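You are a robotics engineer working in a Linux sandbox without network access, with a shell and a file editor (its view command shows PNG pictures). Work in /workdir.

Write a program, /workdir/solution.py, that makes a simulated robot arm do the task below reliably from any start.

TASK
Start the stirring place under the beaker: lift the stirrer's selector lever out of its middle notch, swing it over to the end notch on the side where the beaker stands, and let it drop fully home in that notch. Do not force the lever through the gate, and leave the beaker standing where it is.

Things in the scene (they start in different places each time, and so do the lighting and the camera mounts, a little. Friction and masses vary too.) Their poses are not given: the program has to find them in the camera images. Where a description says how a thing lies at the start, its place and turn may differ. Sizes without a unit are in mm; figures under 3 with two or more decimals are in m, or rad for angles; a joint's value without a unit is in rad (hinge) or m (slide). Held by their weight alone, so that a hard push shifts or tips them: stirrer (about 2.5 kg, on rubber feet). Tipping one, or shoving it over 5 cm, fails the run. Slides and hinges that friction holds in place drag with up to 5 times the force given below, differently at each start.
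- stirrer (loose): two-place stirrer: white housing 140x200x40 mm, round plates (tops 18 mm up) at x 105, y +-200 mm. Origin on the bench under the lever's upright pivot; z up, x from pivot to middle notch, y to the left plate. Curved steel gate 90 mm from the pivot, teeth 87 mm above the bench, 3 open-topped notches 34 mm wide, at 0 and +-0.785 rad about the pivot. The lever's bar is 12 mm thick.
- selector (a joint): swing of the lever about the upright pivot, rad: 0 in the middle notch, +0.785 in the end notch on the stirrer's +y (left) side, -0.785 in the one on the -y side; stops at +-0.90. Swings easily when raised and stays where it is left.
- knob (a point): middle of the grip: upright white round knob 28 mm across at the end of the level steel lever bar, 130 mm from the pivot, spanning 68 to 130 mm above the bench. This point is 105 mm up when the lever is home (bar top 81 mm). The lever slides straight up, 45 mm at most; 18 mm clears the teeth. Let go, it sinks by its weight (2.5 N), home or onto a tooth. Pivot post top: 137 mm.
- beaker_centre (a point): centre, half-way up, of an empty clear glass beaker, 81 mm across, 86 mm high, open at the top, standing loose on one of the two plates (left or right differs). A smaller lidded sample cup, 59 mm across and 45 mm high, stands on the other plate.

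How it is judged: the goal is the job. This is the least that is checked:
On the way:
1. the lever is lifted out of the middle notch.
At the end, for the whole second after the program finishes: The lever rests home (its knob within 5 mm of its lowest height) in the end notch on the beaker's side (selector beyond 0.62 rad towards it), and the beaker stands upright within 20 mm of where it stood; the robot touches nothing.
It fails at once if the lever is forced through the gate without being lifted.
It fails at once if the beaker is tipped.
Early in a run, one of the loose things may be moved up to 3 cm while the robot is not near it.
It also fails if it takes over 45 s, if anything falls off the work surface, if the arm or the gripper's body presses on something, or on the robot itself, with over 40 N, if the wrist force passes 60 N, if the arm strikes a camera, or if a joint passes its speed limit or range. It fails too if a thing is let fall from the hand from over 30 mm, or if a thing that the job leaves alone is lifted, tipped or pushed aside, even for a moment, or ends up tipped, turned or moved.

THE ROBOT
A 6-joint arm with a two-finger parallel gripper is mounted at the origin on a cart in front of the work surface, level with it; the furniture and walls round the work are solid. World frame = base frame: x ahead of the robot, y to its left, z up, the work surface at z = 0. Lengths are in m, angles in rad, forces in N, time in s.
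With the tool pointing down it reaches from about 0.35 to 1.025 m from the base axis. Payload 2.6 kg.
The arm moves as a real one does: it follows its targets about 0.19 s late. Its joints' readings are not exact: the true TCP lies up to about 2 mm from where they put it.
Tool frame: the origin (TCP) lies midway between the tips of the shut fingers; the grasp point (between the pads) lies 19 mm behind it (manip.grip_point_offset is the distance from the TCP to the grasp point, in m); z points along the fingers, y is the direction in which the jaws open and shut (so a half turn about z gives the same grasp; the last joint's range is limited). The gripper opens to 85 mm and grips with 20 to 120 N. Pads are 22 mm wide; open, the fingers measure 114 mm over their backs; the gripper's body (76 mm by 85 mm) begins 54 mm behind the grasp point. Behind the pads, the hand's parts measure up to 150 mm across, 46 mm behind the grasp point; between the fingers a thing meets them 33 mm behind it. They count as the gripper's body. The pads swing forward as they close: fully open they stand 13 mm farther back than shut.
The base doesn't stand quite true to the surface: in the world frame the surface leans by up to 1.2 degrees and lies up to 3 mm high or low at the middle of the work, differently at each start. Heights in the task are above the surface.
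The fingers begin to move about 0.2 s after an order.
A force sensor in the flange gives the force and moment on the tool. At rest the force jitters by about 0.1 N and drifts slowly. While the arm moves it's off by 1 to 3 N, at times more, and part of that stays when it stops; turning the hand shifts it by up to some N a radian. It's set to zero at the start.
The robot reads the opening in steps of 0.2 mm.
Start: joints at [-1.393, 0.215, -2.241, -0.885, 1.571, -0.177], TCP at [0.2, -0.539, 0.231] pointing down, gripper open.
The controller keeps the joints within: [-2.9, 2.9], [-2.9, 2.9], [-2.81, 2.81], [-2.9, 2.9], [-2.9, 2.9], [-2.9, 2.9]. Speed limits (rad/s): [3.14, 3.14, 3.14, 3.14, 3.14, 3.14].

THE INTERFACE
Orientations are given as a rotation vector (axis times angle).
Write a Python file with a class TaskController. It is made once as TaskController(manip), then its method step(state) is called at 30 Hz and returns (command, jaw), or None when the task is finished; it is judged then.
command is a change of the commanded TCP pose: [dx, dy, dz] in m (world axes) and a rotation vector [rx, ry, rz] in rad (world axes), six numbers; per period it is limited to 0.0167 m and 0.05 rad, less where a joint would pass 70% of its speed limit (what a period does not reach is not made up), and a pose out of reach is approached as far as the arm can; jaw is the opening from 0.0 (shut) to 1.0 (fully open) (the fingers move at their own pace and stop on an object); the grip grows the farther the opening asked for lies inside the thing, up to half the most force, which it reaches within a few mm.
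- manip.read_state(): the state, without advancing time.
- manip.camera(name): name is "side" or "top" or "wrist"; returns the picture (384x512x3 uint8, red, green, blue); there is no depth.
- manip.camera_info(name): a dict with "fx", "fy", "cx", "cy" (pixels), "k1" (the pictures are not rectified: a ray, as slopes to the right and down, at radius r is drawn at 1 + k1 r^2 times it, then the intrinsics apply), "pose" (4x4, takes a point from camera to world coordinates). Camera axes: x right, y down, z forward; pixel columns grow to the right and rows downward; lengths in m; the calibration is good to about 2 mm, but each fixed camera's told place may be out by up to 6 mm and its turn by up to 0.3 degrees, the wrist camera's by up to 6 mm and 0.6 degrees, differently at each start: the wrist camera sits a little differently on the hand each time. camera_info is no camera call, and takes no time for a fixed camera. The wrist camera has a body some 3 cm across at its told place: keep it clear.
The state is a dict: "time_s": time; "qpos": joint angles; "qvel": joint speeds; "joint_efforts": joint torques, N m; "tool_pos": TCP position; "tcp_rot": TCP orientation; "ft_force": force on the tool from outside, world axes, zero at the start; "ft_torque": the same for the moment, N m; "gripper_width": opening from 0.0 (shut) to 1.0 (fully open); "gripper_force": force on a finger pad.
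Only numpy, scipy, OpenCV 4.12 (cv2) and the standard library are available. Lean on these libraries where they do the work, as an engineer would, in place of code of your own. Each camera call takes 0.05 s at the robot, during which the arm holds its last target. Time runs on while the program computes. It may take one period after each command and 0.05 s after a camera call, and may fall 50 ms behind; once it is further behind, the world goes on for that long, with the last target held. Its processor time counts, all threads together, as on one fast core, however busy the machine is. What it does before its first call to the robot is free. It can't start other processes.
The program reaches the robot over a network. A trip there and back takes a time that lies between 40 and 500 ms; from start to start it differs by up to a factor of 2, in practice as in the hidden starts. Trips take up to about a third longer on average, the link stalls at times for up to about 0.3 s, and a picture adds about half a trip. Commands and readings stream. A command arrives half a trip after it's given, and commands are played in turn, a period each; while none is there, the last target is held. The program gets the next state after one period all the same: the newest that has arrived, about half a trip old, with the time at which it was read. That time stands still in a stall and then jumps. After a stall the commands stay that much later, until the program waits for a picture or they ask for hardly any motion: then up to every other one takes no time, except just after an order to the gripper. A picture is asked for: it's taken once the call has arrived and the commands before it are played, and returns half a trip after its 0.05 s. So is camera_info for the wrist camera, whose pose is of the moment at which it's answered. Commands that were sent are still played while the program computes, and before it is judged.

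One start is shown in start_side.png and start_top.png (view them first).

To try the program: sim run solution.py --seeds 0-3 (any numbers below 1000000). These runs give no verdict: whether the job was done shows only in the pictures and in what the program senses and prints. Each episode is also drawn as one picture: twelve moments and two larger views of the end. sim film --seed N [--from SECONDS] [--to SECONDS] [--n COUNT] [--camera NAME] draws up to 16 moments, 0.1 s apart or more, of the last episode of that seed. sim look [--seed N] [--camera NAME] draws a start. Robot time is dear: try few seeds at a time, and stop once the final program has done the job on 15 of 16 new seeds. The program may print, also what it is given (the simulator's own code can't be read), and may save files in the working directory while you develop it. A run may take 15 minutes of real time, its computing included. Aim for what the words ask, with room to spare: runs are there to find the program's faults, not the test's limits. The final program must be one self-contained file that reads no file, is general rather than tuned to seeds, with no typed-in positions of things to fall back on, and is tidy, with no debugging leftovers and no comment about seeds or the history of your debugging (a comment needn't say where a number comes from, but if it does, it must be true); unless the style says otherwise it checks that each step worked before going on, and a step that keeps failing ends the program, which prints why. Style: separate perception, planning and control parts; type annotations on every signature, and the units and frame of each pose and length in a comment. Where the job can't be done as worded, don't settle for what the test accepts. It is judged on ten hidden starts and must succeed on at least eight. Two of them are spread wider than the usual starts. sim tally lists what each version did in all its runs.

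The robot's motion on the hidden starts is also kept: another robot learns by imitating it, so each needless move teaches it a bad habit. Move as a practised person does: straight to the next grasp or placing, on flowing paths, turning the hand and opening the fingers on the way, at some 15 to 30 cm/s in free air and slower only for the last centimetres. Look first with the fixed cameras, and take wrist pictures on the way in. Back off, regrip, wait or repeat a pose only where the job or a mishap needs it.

View /workdir/start_side.png

View /workdir/start_top.png

```bash
cd /workdir; ls -la; sim --help; sim run --help; sim look --help; sim film --help; nproc; python3 -V; python3 -c "import matplotlib"
```

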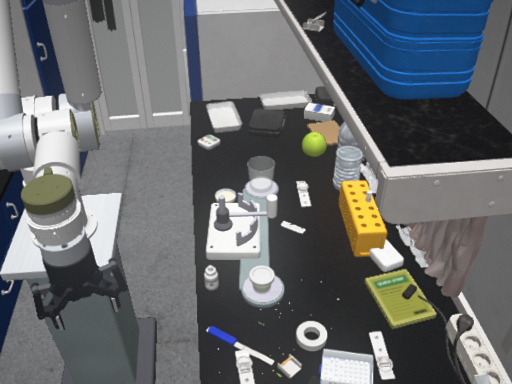

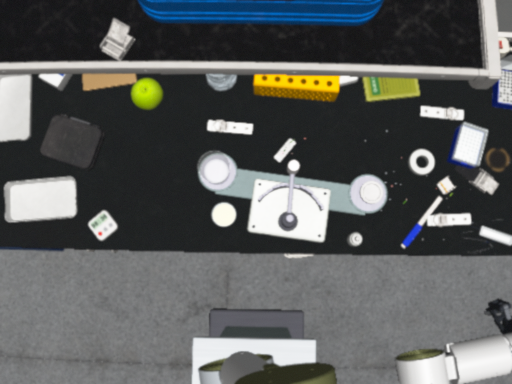

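```text
total 556
drwxr-xr-x  3 agent agent   4096 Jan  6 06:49 .
drwxr-xr-x 23 root  root    4096 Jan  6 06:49 ..
drwxr-xr-x  2 agent agent   4096 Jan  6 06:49 pics
-rw-r--r--  1 agent agent 287185 Jan  1  1970 start_side.png
-rw-r--r--  1 agent agent 264003 Jan  1  1970 start_top.png
usage: sim [-h] {run,look,film,tally} ...

positional arguments:
  {run,look,film,tally}

options:
  -h, --help            show this help message and exit
usage: sim run [-h] [--seeds SEEDS] [--film] program

positional arguments:
  program

options:
  -h, --help     show this help message and exit
  --seeds SEEDS
  --film
usage: sim look [-h] [--seed SEED] [--camera CAMERA]

options:
  -h, --help       show this help message and exit
  --seed SEED
  --camera CAMERA
usage: sim film [-h] [--seed SEED] [--from START] [--to STOP] [--n N]
                [--camera CAMERA]

options:
  -h, --help       show this help message and exit
  --seed SEED
  --from START
  --to STOP
  --n N
  --camera CAMERA
4
Python 3.13.15
Traceback (most recent call last):
  File "<string>", line 1, in <module>
    import matplotlib
ModuleNotFoundError: No module named 'matplotlib'
```

```bash
cd /workdir; for s in 0 1 2 3; do sim look --seed $s; done; ls -la pics; sim look --seed 0 --camera wrist; sim tally
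```

```text
picture: /workdir/pics/look_1.png
picture: /workdir/pics/look_2.png
picture: /workdir/pics/look_3.png
picture: /workdir/pics/look_4.png
total 1152
drwxr-xr-x 2 agent agent   4096 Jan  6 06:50 .
drwxr-xr-x 3 agent agent   4096 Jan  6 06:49 ..
-rw-r--r-- 1 agent agent 290791 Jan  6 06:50 look_1.png
-rw-r--r-- 1 agent agent 293316 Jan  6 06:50 look_2.png
-rw-r--r-- 1 agent agent 294811 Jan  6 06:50 look_3.png
-rw-r--r-- 1 agent agent 290441 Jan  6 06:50 look_4.png
picture: /workdir/pics/look_5.png
no runs yet
```

```bash
cd /workdir; for s in 0 1 2 3; do sim look --seed $s --camera top; done; python3 -c "
import cv2,numpy as np
im=[cv2.imread(f'pics/look_{i}.png') for i in range(1,10)]
print([i.shape for i in im])
cv2.imwrite('m.png',np.vstack([np.hstack(im[0:4]),np.hstack(im[5:9])]))"
```

View /workdir/m.png

View /workdir/pics/look_5.png

```text
picture: /workdir/pics/look_6.png
picture: /workdir/pics/look_7.png
picture: /workdir/pics/look_8.png
picture: /workdir/pics/look_9.png
[(384, 512, 3), (384, 512, 3), (384, 512, 3), (384, 512, 3), (384, 512, 3), (384, 512, 3), (384, 512, 3), (384, 512, 3), (384, 512, 3)]
```

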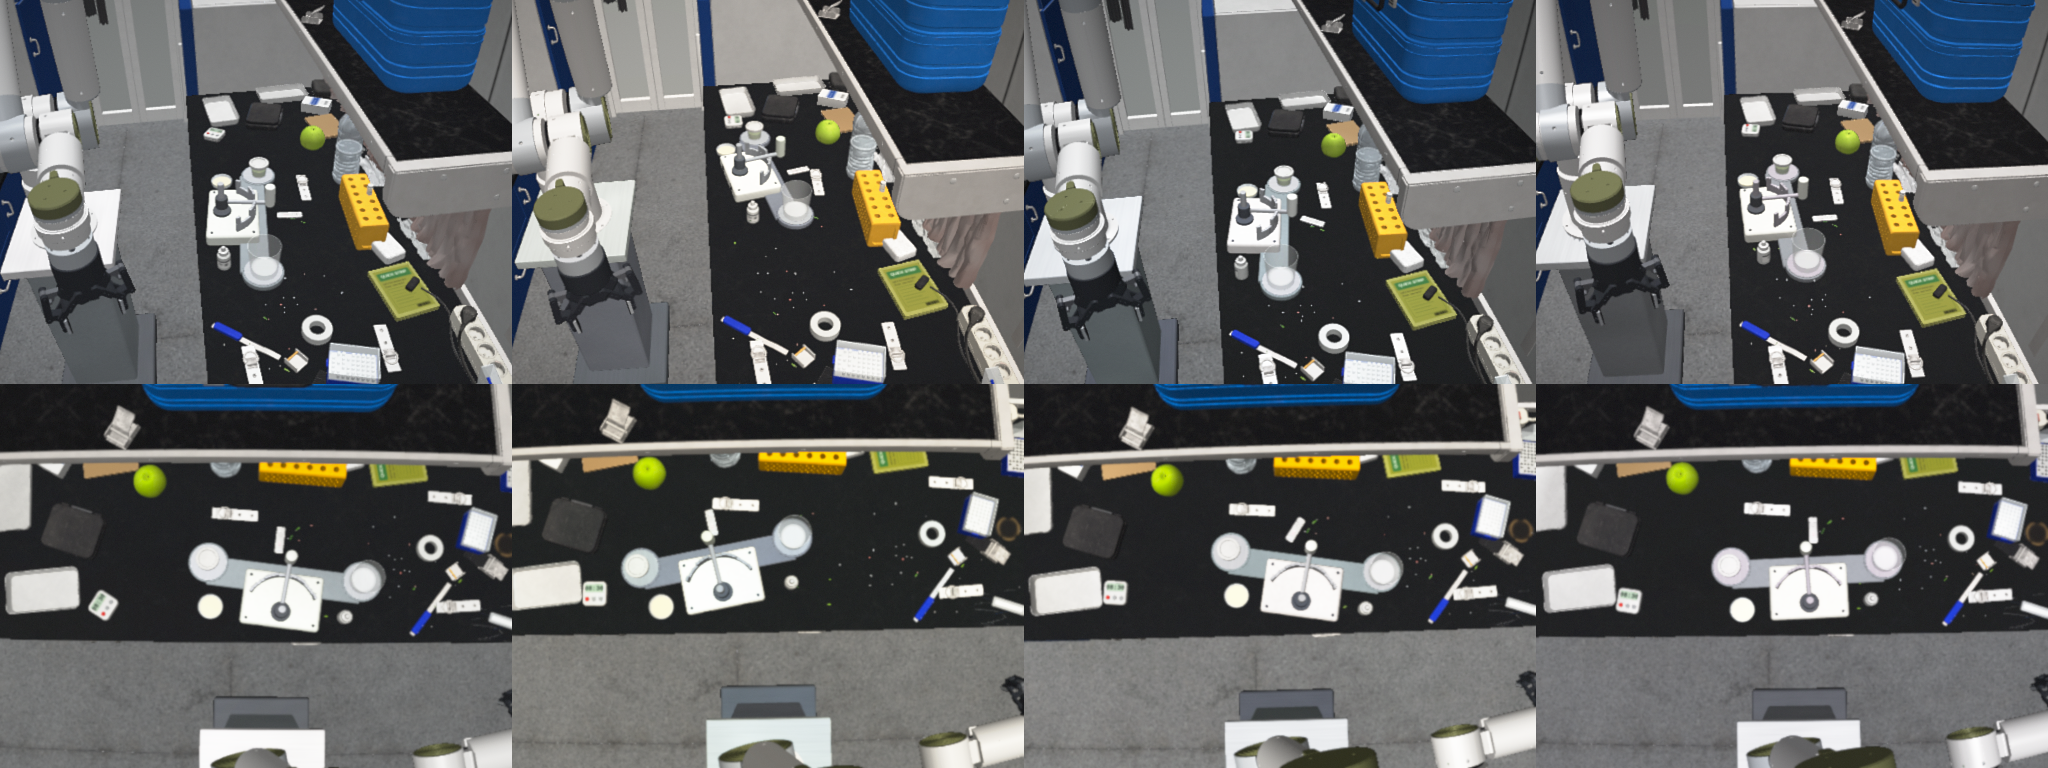

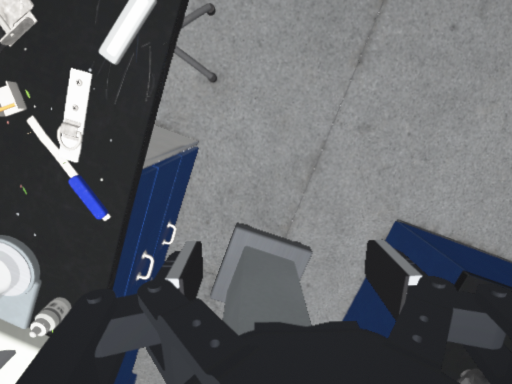

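```bash
cd /workdir; mkdir -p data; cat > probe.py <<'E'
import numpy as np, pickle, time, os
class TaskController:
    def __init__(s, m):
        s.m=m
    def step(s, st):
        d={'state':st,'off':s.m.grip_point_offset}
        for c in ('top','side','wrist'):
            t=s.m.read_state()['time_s']
            d[c]=s.m.camera(c); t1=s.m.read_state()['time_s']; d[c+'_info']=s.m.camera_info(c)
            print(c,t,t1,s.m.read_state()['time_s'])
        n=len(os.listdir('/workdir/data'))
        pickle.dump(d,open(f'/workdir/data/p{time.time_ns()}.pkl','wb'))
        np.set_printoptions(precision=4,suppress=True)
        print({k:v for k,v in d.items() if k not in('top','side','wrist')})
        return None
E
sim run probe.py --seeds 0-1; ls data
```

```text
seed 0: ran (1.91 s)
  peaks (forces smoothed over 0.04 s; joint_speed as a share of its limit): {'wrist_N': 0.06, 'joint_speed': 0.0}
  printed:
    top 0.0 0.1417 0.1417
    side 0.1417 0.2667 0.2667
    wrist 0.2667 0.4917 0.5667
    {'state': {'time_s': 0.0, 'qpos': array([-1.3934,  0.215 , -2.2467, -0.8806,  1.5708, -0.1776]), 'qvel': array([ 0.0002, -0.0002, -0.0012,  0.0008, -0.0007, -0.0001]), 'joint_efforts': array([ -0.1942, -56.2231,  22.0674,  -6.5317,  -0.0026,   0.0155]), 'tool_pos': array([ 0.1991, -0.5351,  0.2275]), 'tcp_rot': array([-2.5727,  1.7902,  0.0114]), 'ft_force': array([0., 0., 0.]), 'ft_torque': array([-0.0001, -0.001 ,  0.0006]), 'gripper_force': 0.0, 'gripper_width': 1.0006908665105385}, 'off': 0.0187, 'top_info': {'fx': 538.0843428069371, 'fy': 538.0843428069371, 'cx': 260.05797863218936, 'cy': 192.4411606031746, 'k1': -0.13640071845311189, 'pose': array([[ 0.0026, -0.9922,  0.1248,  0.3707],
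           [-1.    , -0.0015,  0.0094, -0.0056],
           [-0.0091, -0.1249, -0.9921,  1.3967],
           [ 0.    ,  0.    ,  0.    ,  1.    ]])}, 'side_info': {'fx': 478.6316756396023, 'fy': 478.6316756396023, 'cx': 244.9066349851381, 'cy': 188.67826524691029, 'k1': -0.14063396425246605, 'pose': array([[ 0.9911, -0.0962,  0.0922,  0.3948],
           [-0.1315, -0.5964,  0.7918, -1.0538],
           [-0.0212, -0.7969, -0.6038,  0.8824],
           [ 0.    ,  0.    ,  0.    ,  1.    ]])}, 'wrist_info': {'fx': 272.1491739887129, 'fy': 272.1491739887129, 'cx': 257.3518684379294, 'cy': 191.859323552269, 'k1': -0.051984916414547326, 'pose': array([[-0.9379, -0.3345, -0.0919,  0.2328],
           [-0.3469,  0.9027,  0.2547, -0.5945],
           [-0.0022,  0.2707, -0.9626,  0.369 ],
           [ 0.    ,  0.    ,  0.    ,  1.    ]])}}
seed 1: ran (2.31 s)
  peaks (forces smoothed over 0.04 s; joint_speed as a share of its limit): {'wrist_N': 1.21, 'joint_speed': 0.0}
  printed:
    top 0.0 0.1917 0.1917
    side 0.1917 0.475 0.475
    wrist 0.475 0.7667 0.9167
    {'state': {'time_s': 0.0, 'qpos': array([-1.3935,  0.2207, -2.2464, -0.8809,  1.5708, -0.1775]), 'qvel': array([-0.0014,  0.0083, -0.0091,  0.0082,  0.0004, -0.    ]), 'joint_efforts': array([  0.4937, -34.6617,  21.7623,  -6.5008,   0.0615,   0.0364]), 'tool_pos': array([ 0.199 , -0.5348,  0.2246]), 'tcp_rot': array([-2.5696,  1.7884,  0.0169]), 'ft_force': array([0., 0., 0.]), 'ft_torque': array([0.0119, 0.0079, 0.0045]), 'gripper_force': 0.0, 'gripper_width': 1.0006908665105385}, 'off': 0.0187, 'top_info': {'fx': 538.0843428069371, 'fy': 538.0843428069371, 'cx': 260.05797863218936, 'cy': 192.4411606031746, 'k1': -0.13640071845311189, 'pose': array([[-0.0191, -0.9963,  0.0842,  0.393 ],
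           [-0.9998,  0.0185, -0.0077,  0.0008],
           [ 0.0061, -0.0844, -0.9964,  1.3916],
           [ 0.    ,  0.    ,  0.    ,  1.    ]])}, 'side_info': {'fx': 478.6316756396023, 'fy': 478.6316756396023, 'cx': 244.9066349851381, 'cy': 188.67826524691029, 'k1': -0.14063396425246605, 'pose': array([[ 0.9935, -0.0906,  0.069 ,  0.4272],
           [-0.1109, -0.6334,  0.7658, -1.0379],
           [-0.0256, -0.7685, -0.6394,  0.9172],
           [ 0.    ,  0.    ,  0.    ,  1.    ]])}, 'wrist_info': {'fx': 272.1491739887129, 'fy': 272.1491739887129, 'cx': 257.3518684379294, 'cy': 191.859323552269, 'k1': -0.051984916414547326, 'pose': array([[-0.938 , -0.334 , -0.093 ,  0.2327],
           [-0.3467,  0.9011,  0.2604, -0.5948],
           [-0.0032,  0.2764, -0.961 ,  0.3653],
           [ 0.    ,  0.    ,  0.    ,  1.    ]])}}
2 run
p1799218294803846253.pkl
p1799218296650962342.pkl
```

```bash
cd /workdir; sed -i '/print/d' probe.py; sim run probe.py --seeds 2-13 | grep -c ran; cat > lib.py <<'E'
import pickle,glob,numpy as np,cv2
np.set_printoptions(precision=4,suppress=True,linewidth=160)
def load(): return [pickle.load(open(f,'rb')) for f in sorted(glob.glob('/workdir/data/p*.pkl'))]
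def proj(info,P):
    T=np.linalg.inv(info['pose']); p=np.asarray(P,float)@T[:3,:3].T+T[:3,3]
    s=p[...,:2]/p[...,2:]; s=s*(1+info['k1']*(s**2).sum(-1,keepdims=True))
    return s*[info['fx'],info['fy']]+[info['cx'],info['cy']]
def ortho(img,info,z,x0=.3,x1=.8,y0=-.45,y1=.45,res=.001):
    X,Y=np.meshgrid(np.arange(x1,x0,-res),np.arange(y1,y0,-res),indexing='ij')
    uv=proj(info,np.stack([X,Y,0*X+z],-1)).astype(np.float32)
    return cv2.remap(img,uv[...,0],uv[...,1],cv2.INTER_CUBIC)
def grid(ims,n):
    ims=list(ims)
    while len(ims)%n: ims.append(ims[0]*0)
    return np.vstack([np.hstack(ims[i:i+n]) for i in range(0,len(ims),n)])
def save(f,im): cv2.imwrite(f,im[...,::-1])
E
python3 -c "
from lib import *
D=load()
save('m.png',grid([ortho(d['top'],d['top_info'],.04,res=.0015) for d in D],3))
save('m2.png',grid([cv2.resize(d['side'][100:330,170:350],None,fx=2.2,fy=2.2,interpolation=cv2.INTER_CUBIC) for d in D],5))
"
```

View /workdir/m.png

View /workdir/m2.png

```text
12
```

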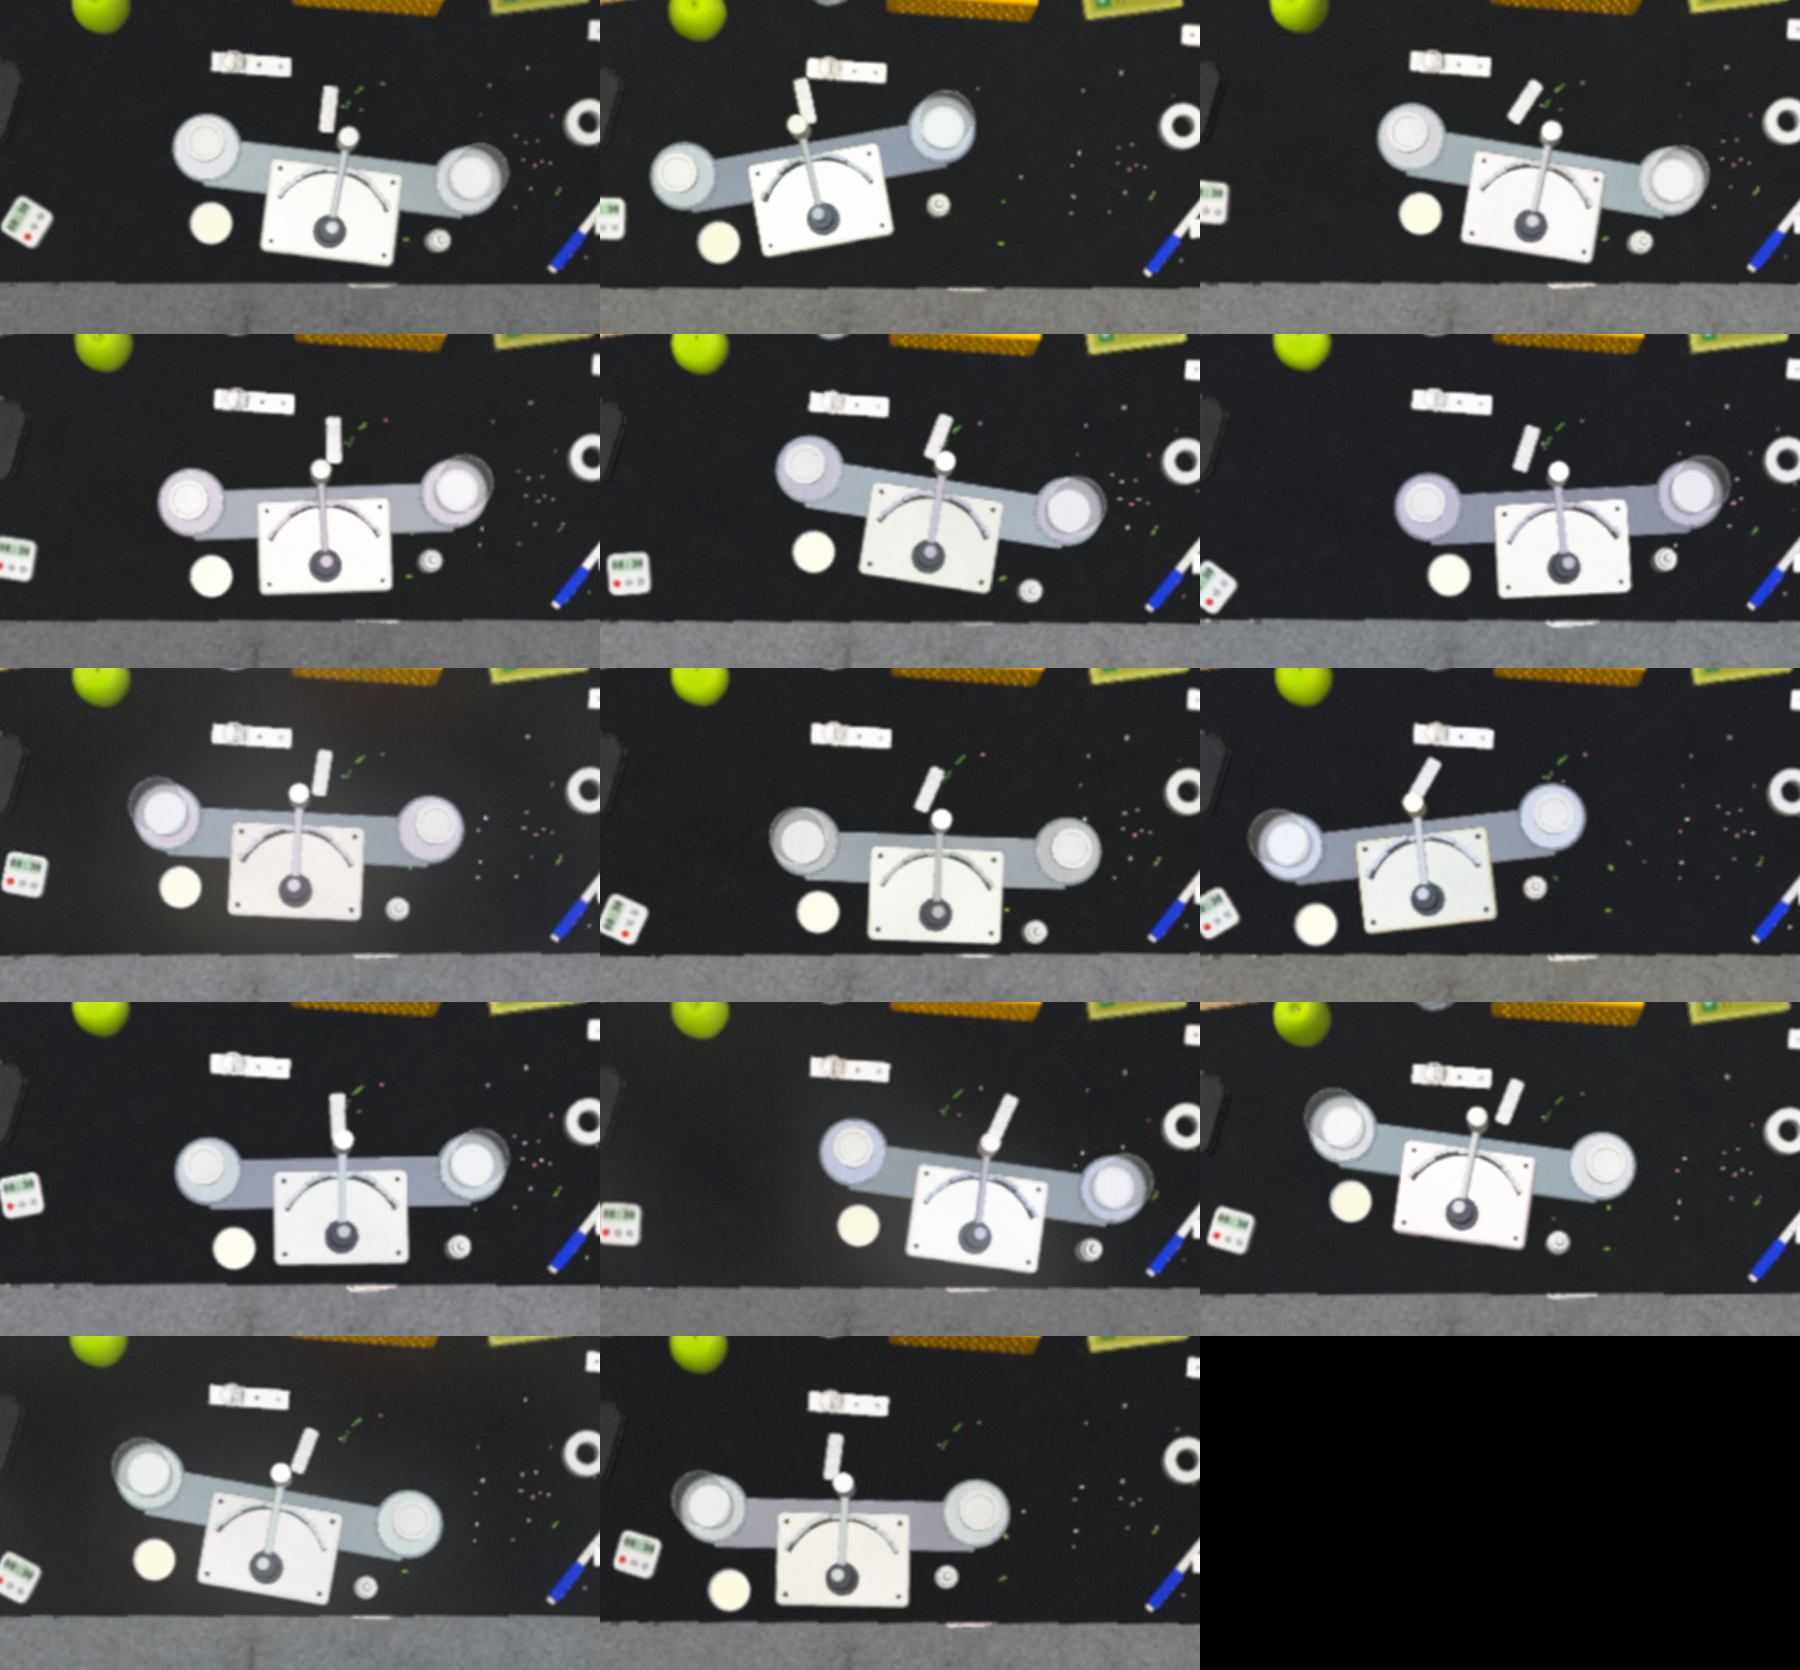

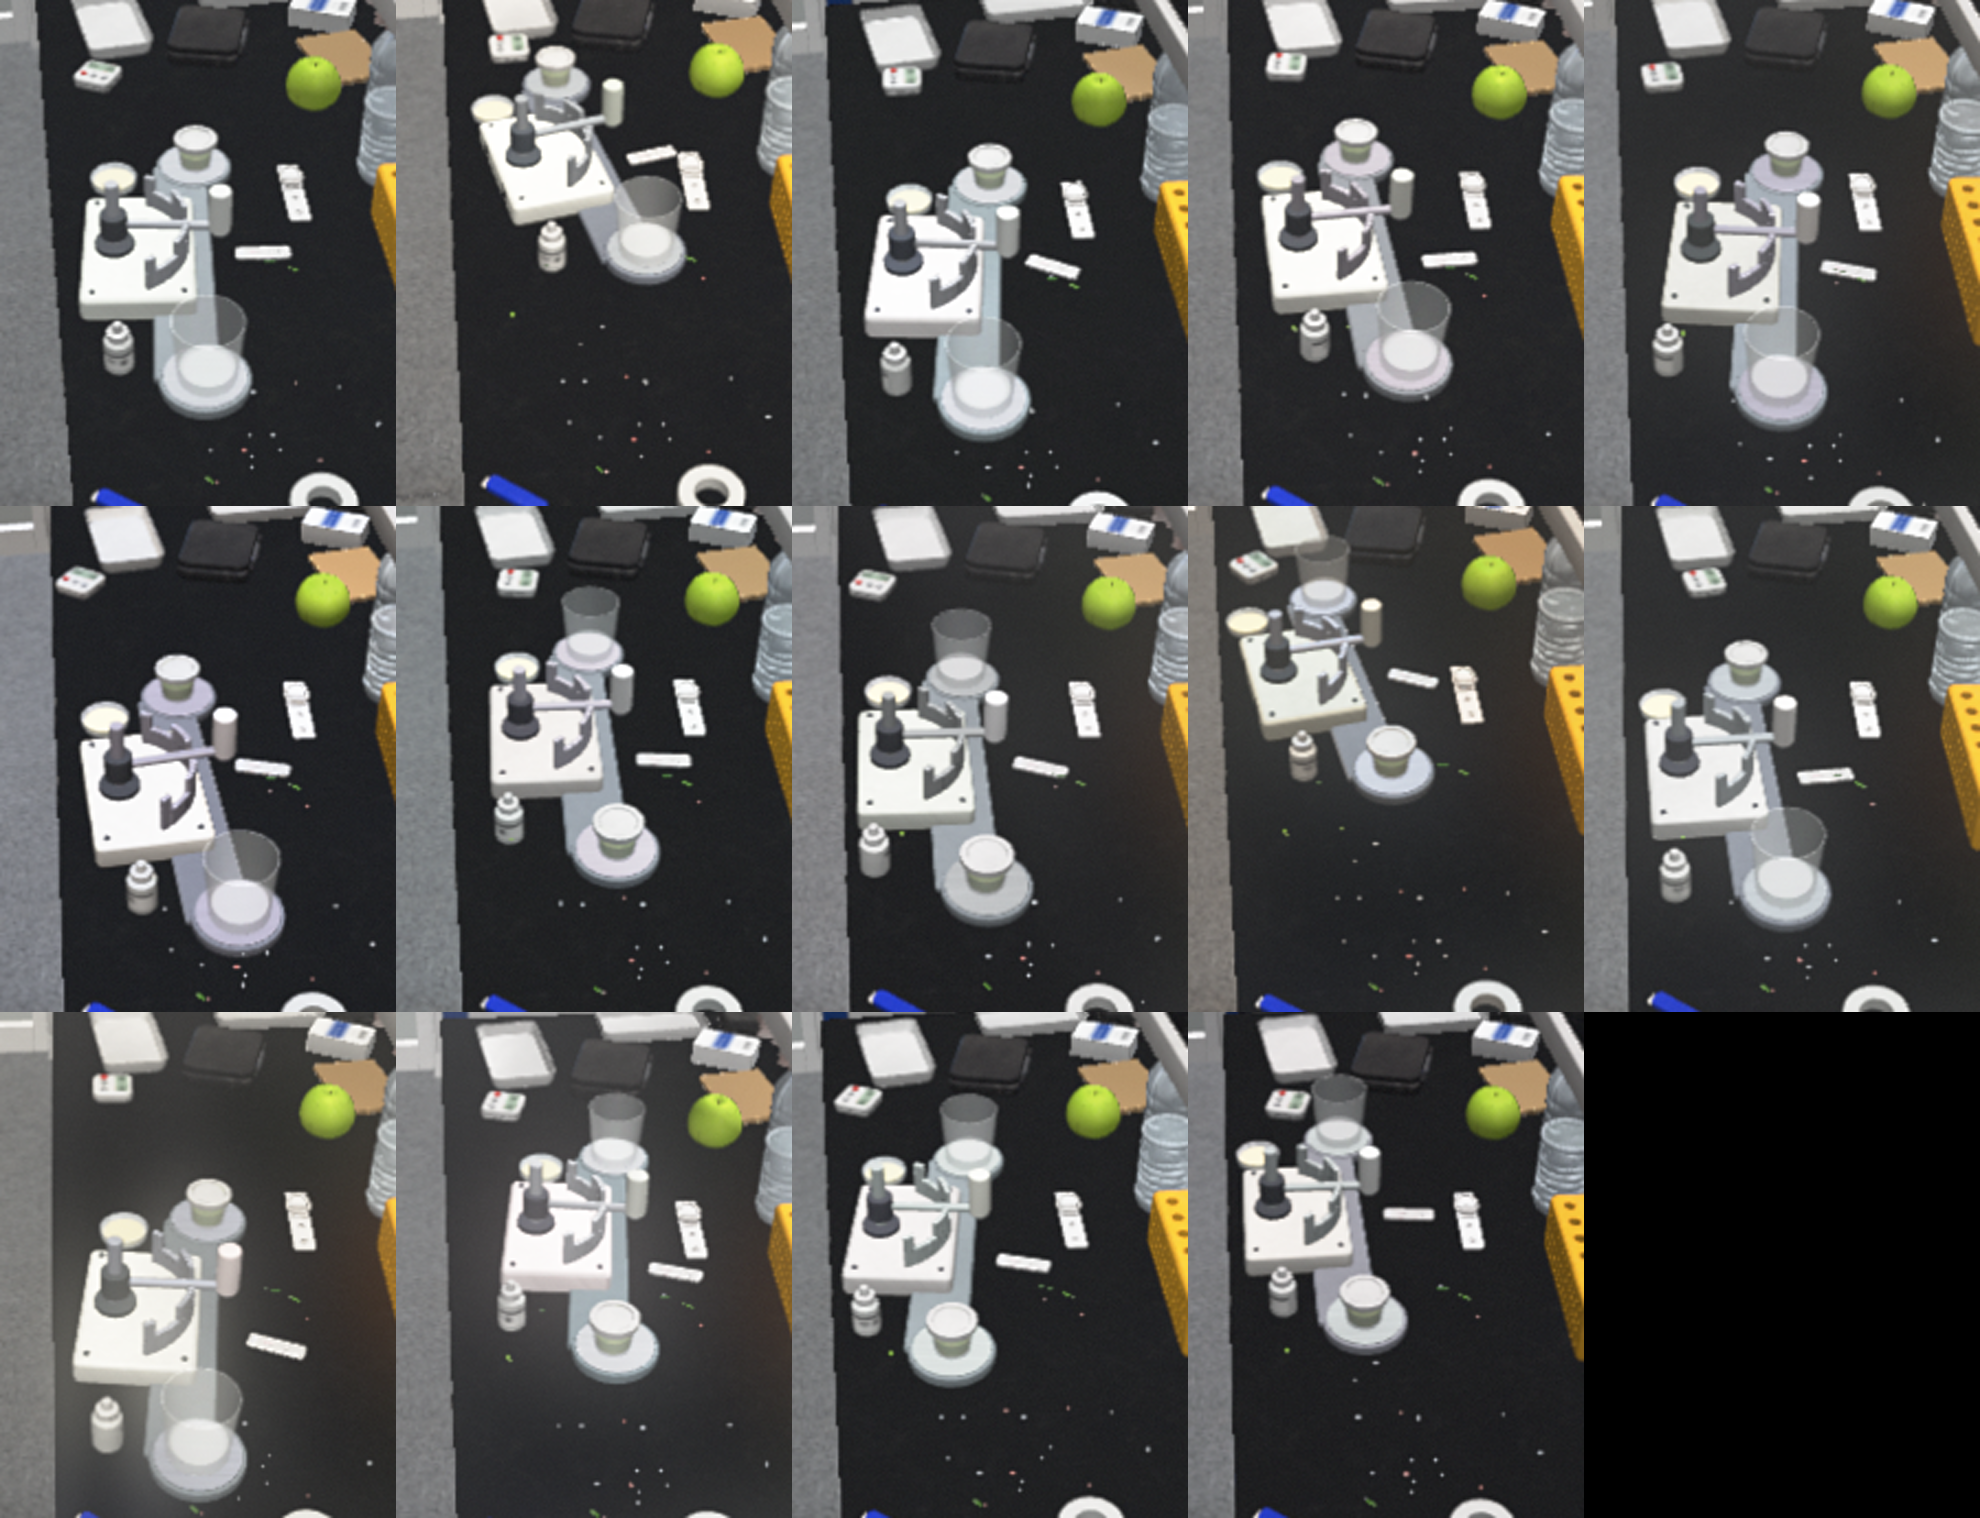

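```bash
cd /workdir; cat > a1.py <<'E'
from lib import *
from scipy.spatial.transform import Rotation as R
D=load()
for d in D:
    T=np.eye(4);T[:3,:3]=R.from_rotvec(d['state']['tcp_rot']).as_matrix();T[:3,3]=d['state']['tool_pos']
    H=np.linalg.inv(T)@d['wrist_info']['pose']; print(H[:3,3],R.from_matrix(H[:3,:3]).as_rotvec(), d['wrist_info']['fx'])
save('m.png',grid([d['wrist'][180:,100:] for d in D],4))
d=D[0]
def ray(i,uv):
    K=np.array([[i['fx'],0,i['cx']],[0,i['fy'],i['cy']],[0,0,1]])
    s=cv2.undistortPoints(np.array([[uv]],float),K,np.array([i['k1'],0,0,0]))[0,0]
    return i['pose'][:3,3],i['pose'][:3,:3]@np.r_[s,1]
for z in (.3,.35,.4,.45,.5,.55):
    o,r=ray(d['top_info'],(256,78)); a=o+r*(z-o[2])/r[2]
    o,r=ray(d['side_info'],(381,168)); b=o+r*(z-o[2])/r[2]
    o,r=ray(d['top_info'],(505,84)); c=o+r*(z-o[2])/r[2]
    print(z,a,b,c)
save('m2.png',cv2.resize(d['wrist'],None,fx=3,fy=3,interpolation=cv2.INTER_CUBIC))
E
python3 a1.py
```

View /workdir/m.png

View /workdir/m2.png

```text
[ 0.066  -0.0113 -0.1422] [-0.2069 -0.2076  1.5614] 272.1491739887129
[ 0.0658 -0.0112 -0.1416] [-0.2076 -0.2085  1.5614] 272.1491739887129
[ 0.0658 -0.0112 -0.1417] [-0.2075 -0.2085  1.5614] 272.1491739887129
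[ 0.0659 -0.0112 -0.1418] [-0.2075 -0.2083  1.5614] 272.1491739887129
[ 0.066  -0.0113 -0.1423] [-0.2068 -0.2073  1.5614] 272.1491739887129
[ 0.066  -0.0113 -0.1422] [-0.2069 -0.2076  1.5614] 272.1491739887129
[ 0.066  -0.0113 -0.1422] [-0.2069 -0.2076  1.5613] 272.1491739887129
[ 0.066  -0.0113 -0.1422] [-0.2069 -0.2076  1.5614] 272.1491739887129
[ 0.0661 -0.0113 -0.1423] [-0.2068 -0.2073  1.5614] 272.1491739887129
[ 0.066  -0.0112 -0.1423] [-0.2067 -0.2074  1.5614] 272.1491739887129
[ 0.066  -0.0113 -0.1422] [-0.2068 -0.2075  1.5614] 272.1491739887129
[ 0.0658 -0.0112 -0.1416] [-0.2076 -0.2086  1.5614] 272.1491739887129
[ 0.066  -0.0113 -0.1422] [-0.2069 -0.2075  1.5614] 272.1491739887129
[ 0.066  -0.0112 -0.1422] [-0.2069 -0.2075  1.5614] 272.1491739887129
0.3 [0.7537 0.014  0.3   ] [ 0.7813 -0.2638  0.3   ] [ 0.7477 -0.5285  0.3   ]
0.35 [0.7363 0.0132 0.35  ] [ 0.7481 -0.3316  0.35  ] [ 0.7305 -0.5047  0.35  ]
0.4 [0.7188 0.0123 0.4   ] [ 0.7149 -0.3994  0.4   ] [ 0.7133 -0.4809  0.4   ]
0.45 [0.7013 0.0114 0.45  ] [ 0.6817 -0.4673  0.45  ] [ 0.6962 -0.457   0.45  ]
0.5 [0.6839 0.0105 0.5   ] [ 0.6485 -0.5351  0.5   ] [ 0.679  -0.4332  0.5   ]
0.55 [0.6664 0.0096 0.55  ] [ 0.6154 -0.6029  0.55  ] [ 0.6618 -0.4093  0.55  ]
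```

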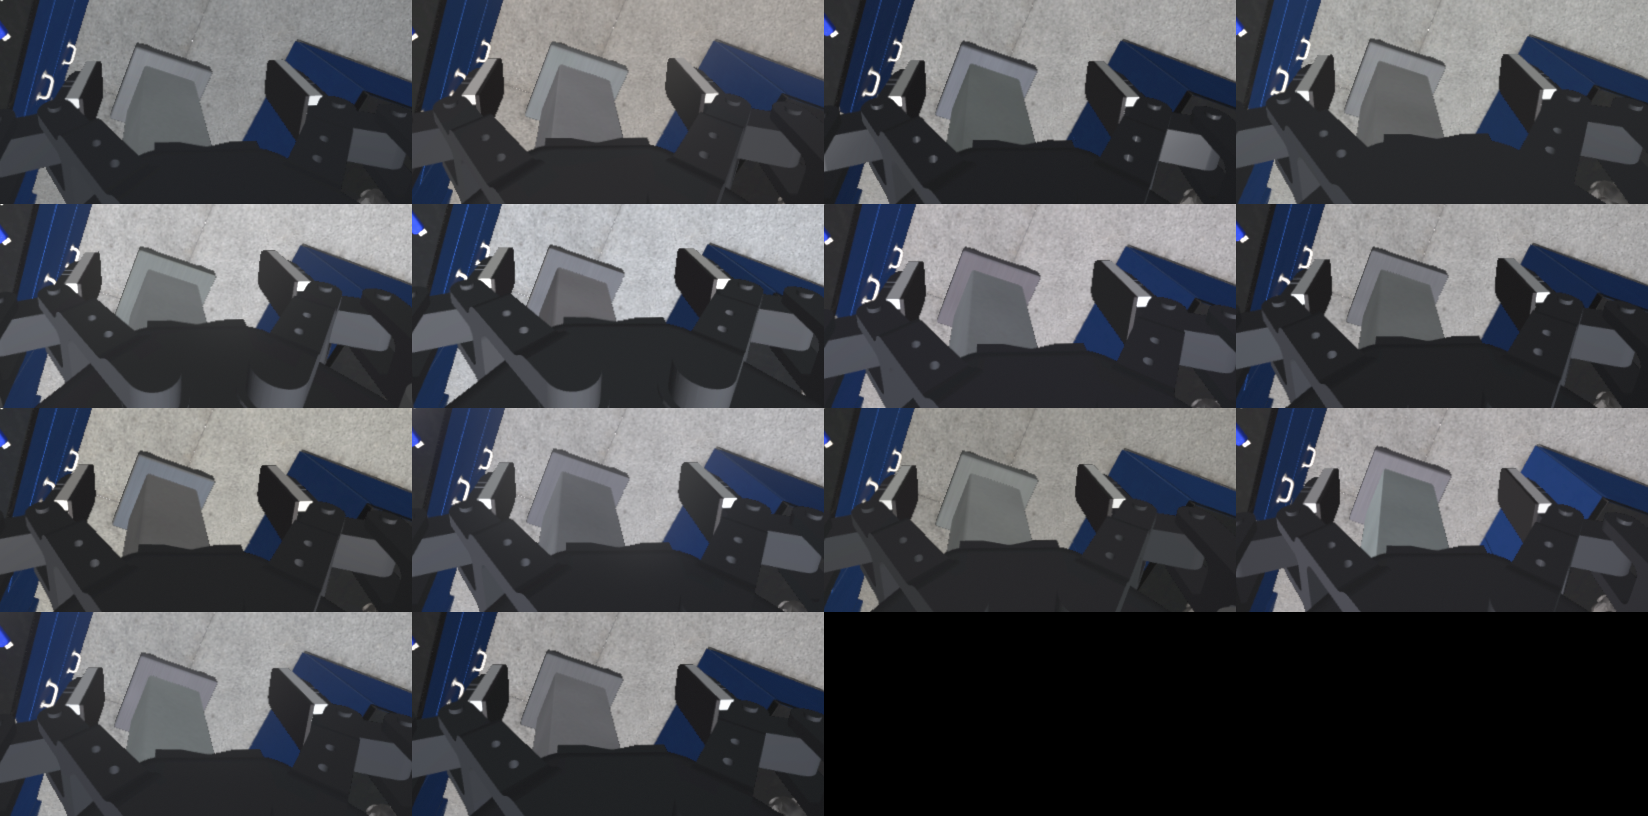

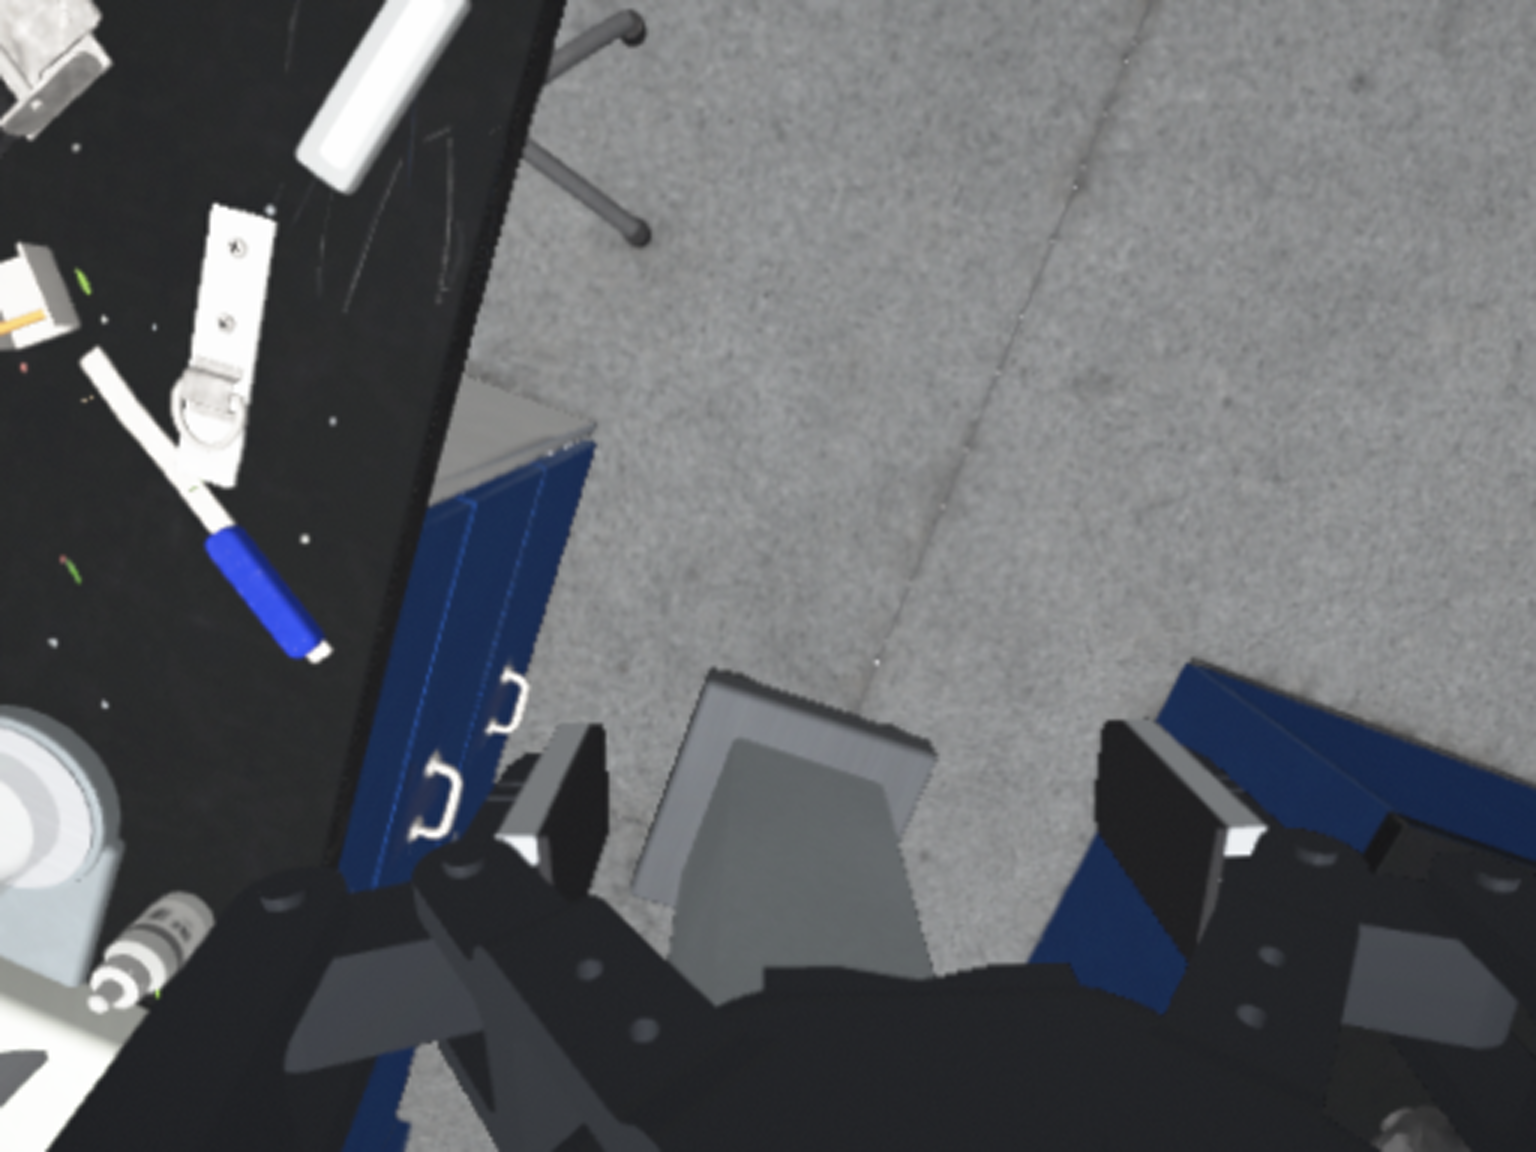

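```bash
cd /workdir; mkdir -p d2; cat > probe2.py <<'E'
import numpy as np, pickle, time, cv2
from scipy.spatial.transform import Rotation as R
def proj(info,P):
    T=np.linalg.inv(info['pose']); p=np.asarray(P,float)@T[:3,:3].T+T[:3,3]
    s=p[...,:2]/p[...,2:]; s=s*(1+info['k1']*(s**2).sum(-1,keepdims=True))
    return s*[info['fx'],info['fy']]+[info['cx'],info['cy']]
def coarse(img,info):
    res=.004
    X,Y=np.meshgrid(np.arange(.2,.9,res),np.arange(-.6,.6,res),indexing='ij')
    uv=proj(info,np.stack([X,Y,0*X+.04],-1)).astype(np.float32)
    o=cv2.remap(cv2.cvtColor(img,cv2.COLOR_RGB2GRAY),uv[...,0],uv[...,1],1).astype(np.float32)
    a,b=np.meshgrid(np.arange(-30,31)*res,np.arange(-40,41)*res,indexing='ij');best=(-1,)
    for yaw in np.arange(-.5,.5,.03):
        x=np.cos(yaw)*a+np.sin(yaw)*b+.03;y=-np.sin(yaw)*a+np.cos(yaw)*b
        t=np.where((abs(x-.087)<.037),.5,0);t[(abs(x-.03)<.07)&(abs(y)<.1)]=1;t[np.hypot(x,y)<.025]=.2
        r=cv2.matchTemplate(o,t.astype(np.float32),cv2.TM_CCOEFF_NORMED);_,v,_,l=cv2.minMaxLoc(r)
        if v>best[0]:best=(v,X[l[1]+30,0]-.03*np.cos(yaw),Y[0,l[0]+40]-.03*np.sin(yaw),yaw)
    return best
class TaskController:
    def __init__(s, m):
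        s.m=m;s.g=s.run();s.log=[];s.pics=[]
    def pic(s,c):
        im=s.m.camera(c);st=s.m.read_state();i=s.m.camera_info(c);s.pics.append((c,im,i,st,s.m.read_state(),len(s.log)));return im,i
    def move(s,p,r,T,jaw=1.):
        p0,r0=s.p.copy(),s.r;n=int(T*30);dr=(r*r0.inv()).as_rotvec()
        for k in range(1,n+1):
            u=k/n;u=u**3*(10-15*u+6*u*u)
            q=p0+(p-p0)*u;rr=R.from_rotvec(dr*u)*r0
            c=np.r_[q-s.p,(rr*s.r.inv()).as_rotvec()];s.p,s.r=q,rr
            yield c,jaw
    def run(s):
        v,x,y,yaw=coarse(*s.pic('top'));print(v,x,y,yaw);s.pic('side');s.pic('wrist')
        s.p=s.st['tool_pos'].copy();s.r=R.from_rotvec(s.st['tcp_rot'])
        r=R.from_euler('z',yaw)*R.from_euler('x',np.pi);u=np.array([np.cos(yaw),np.sin(yaw),0])
        P=np.array([x,y,0])
        for rad,z,T in((.10,.21,3),(.13,.18,.8),(.13,.15,.8)):
            yield from s.move(P+u*rad+[0,0,z],r,T)
            s.pic('wrist')
            yield from s.move(s.p,r,.7)
            s.pic('wrist')
        s.pic('side');s.pic('top')
    def step(s, st):
        s.st=st
        c=next(s.g,None)
        s.log.append((st,s.p.copy(),s.r.as_rotvec()))
        if c is None: pickle.dump((s.log,s.pics),open(f'/workdir/d2/p{time.time_ns()}.pkl','wb'))
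        return c
E
python3 -c "
from lib import *
from probe2 import coarse
for d in load(): print(np.array(coarse(d['top'],d['top_info'])))"
sim run probe2.py --seeds 0-1; ls pics
```

```text
[ 0.8855  0.4503 -0.0438 -0.14  ]
[0.8686 0.4705 0.1143 0.19  ]
[ 0.8594  0.4584 -0.0469 -0.17  ]
[ 0.8735  0.45   -0.0372  0.04  ]
[ 0.8743  0.4624 -0.0429 -0.17  ]
[ 0.8438  0.45   -0.0932  0.04  ]
[ 0.88    0.466   0.0055 -0.05  ]
[ 0.8304  0.43   -0.0505 -0.05  ]
[0.8493 0.4543 0.1081 0.13  ]
[ 0.8282  0.446  -0.0603  0.01  ]
[ 0.8836  0.4463 -0.1118 -0.14  ]
[ 0.8713  0.4823  0.0562 -0.14  ]
[ 0.8495  0.4504  0.0491 -0.17  ]
[ 0.8357  0.434   0.0846 -0.02  ]
seed 0: ran (10.58 s)
  peaks (forces smoothed over 0.04 s; joint_speed as a share of its limit): {'wrist_N': 1.13, 'joint_speed': 0.24}
  printed:
    0.8855027556419373 0.4502935201136211 -0.043813706560672405 -0.13999999999999968
seed 1: ran (12.34 s)
  peaks (forces smoothed over 0.04 s; joint_speed as a share of its limit): {'wrist_N': 1.6, 'joint_speed': 0.35}
  printed:
    0.868614137172699 0.47053987294648214 0.11433423315070562 0.1900000000000006
seed 0 drawn, picture: /workdir/pics/film_16_0.png
seed 1 drawn, picture: /workdir/pics/film_16_1.png
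2 run
film_16_0.png
film_16_1.png
look_1.png
look_2.png
look_3.png
look_4.png
look_5.png
look_6.png
look_7.png
look_8.png
look_9.png
```

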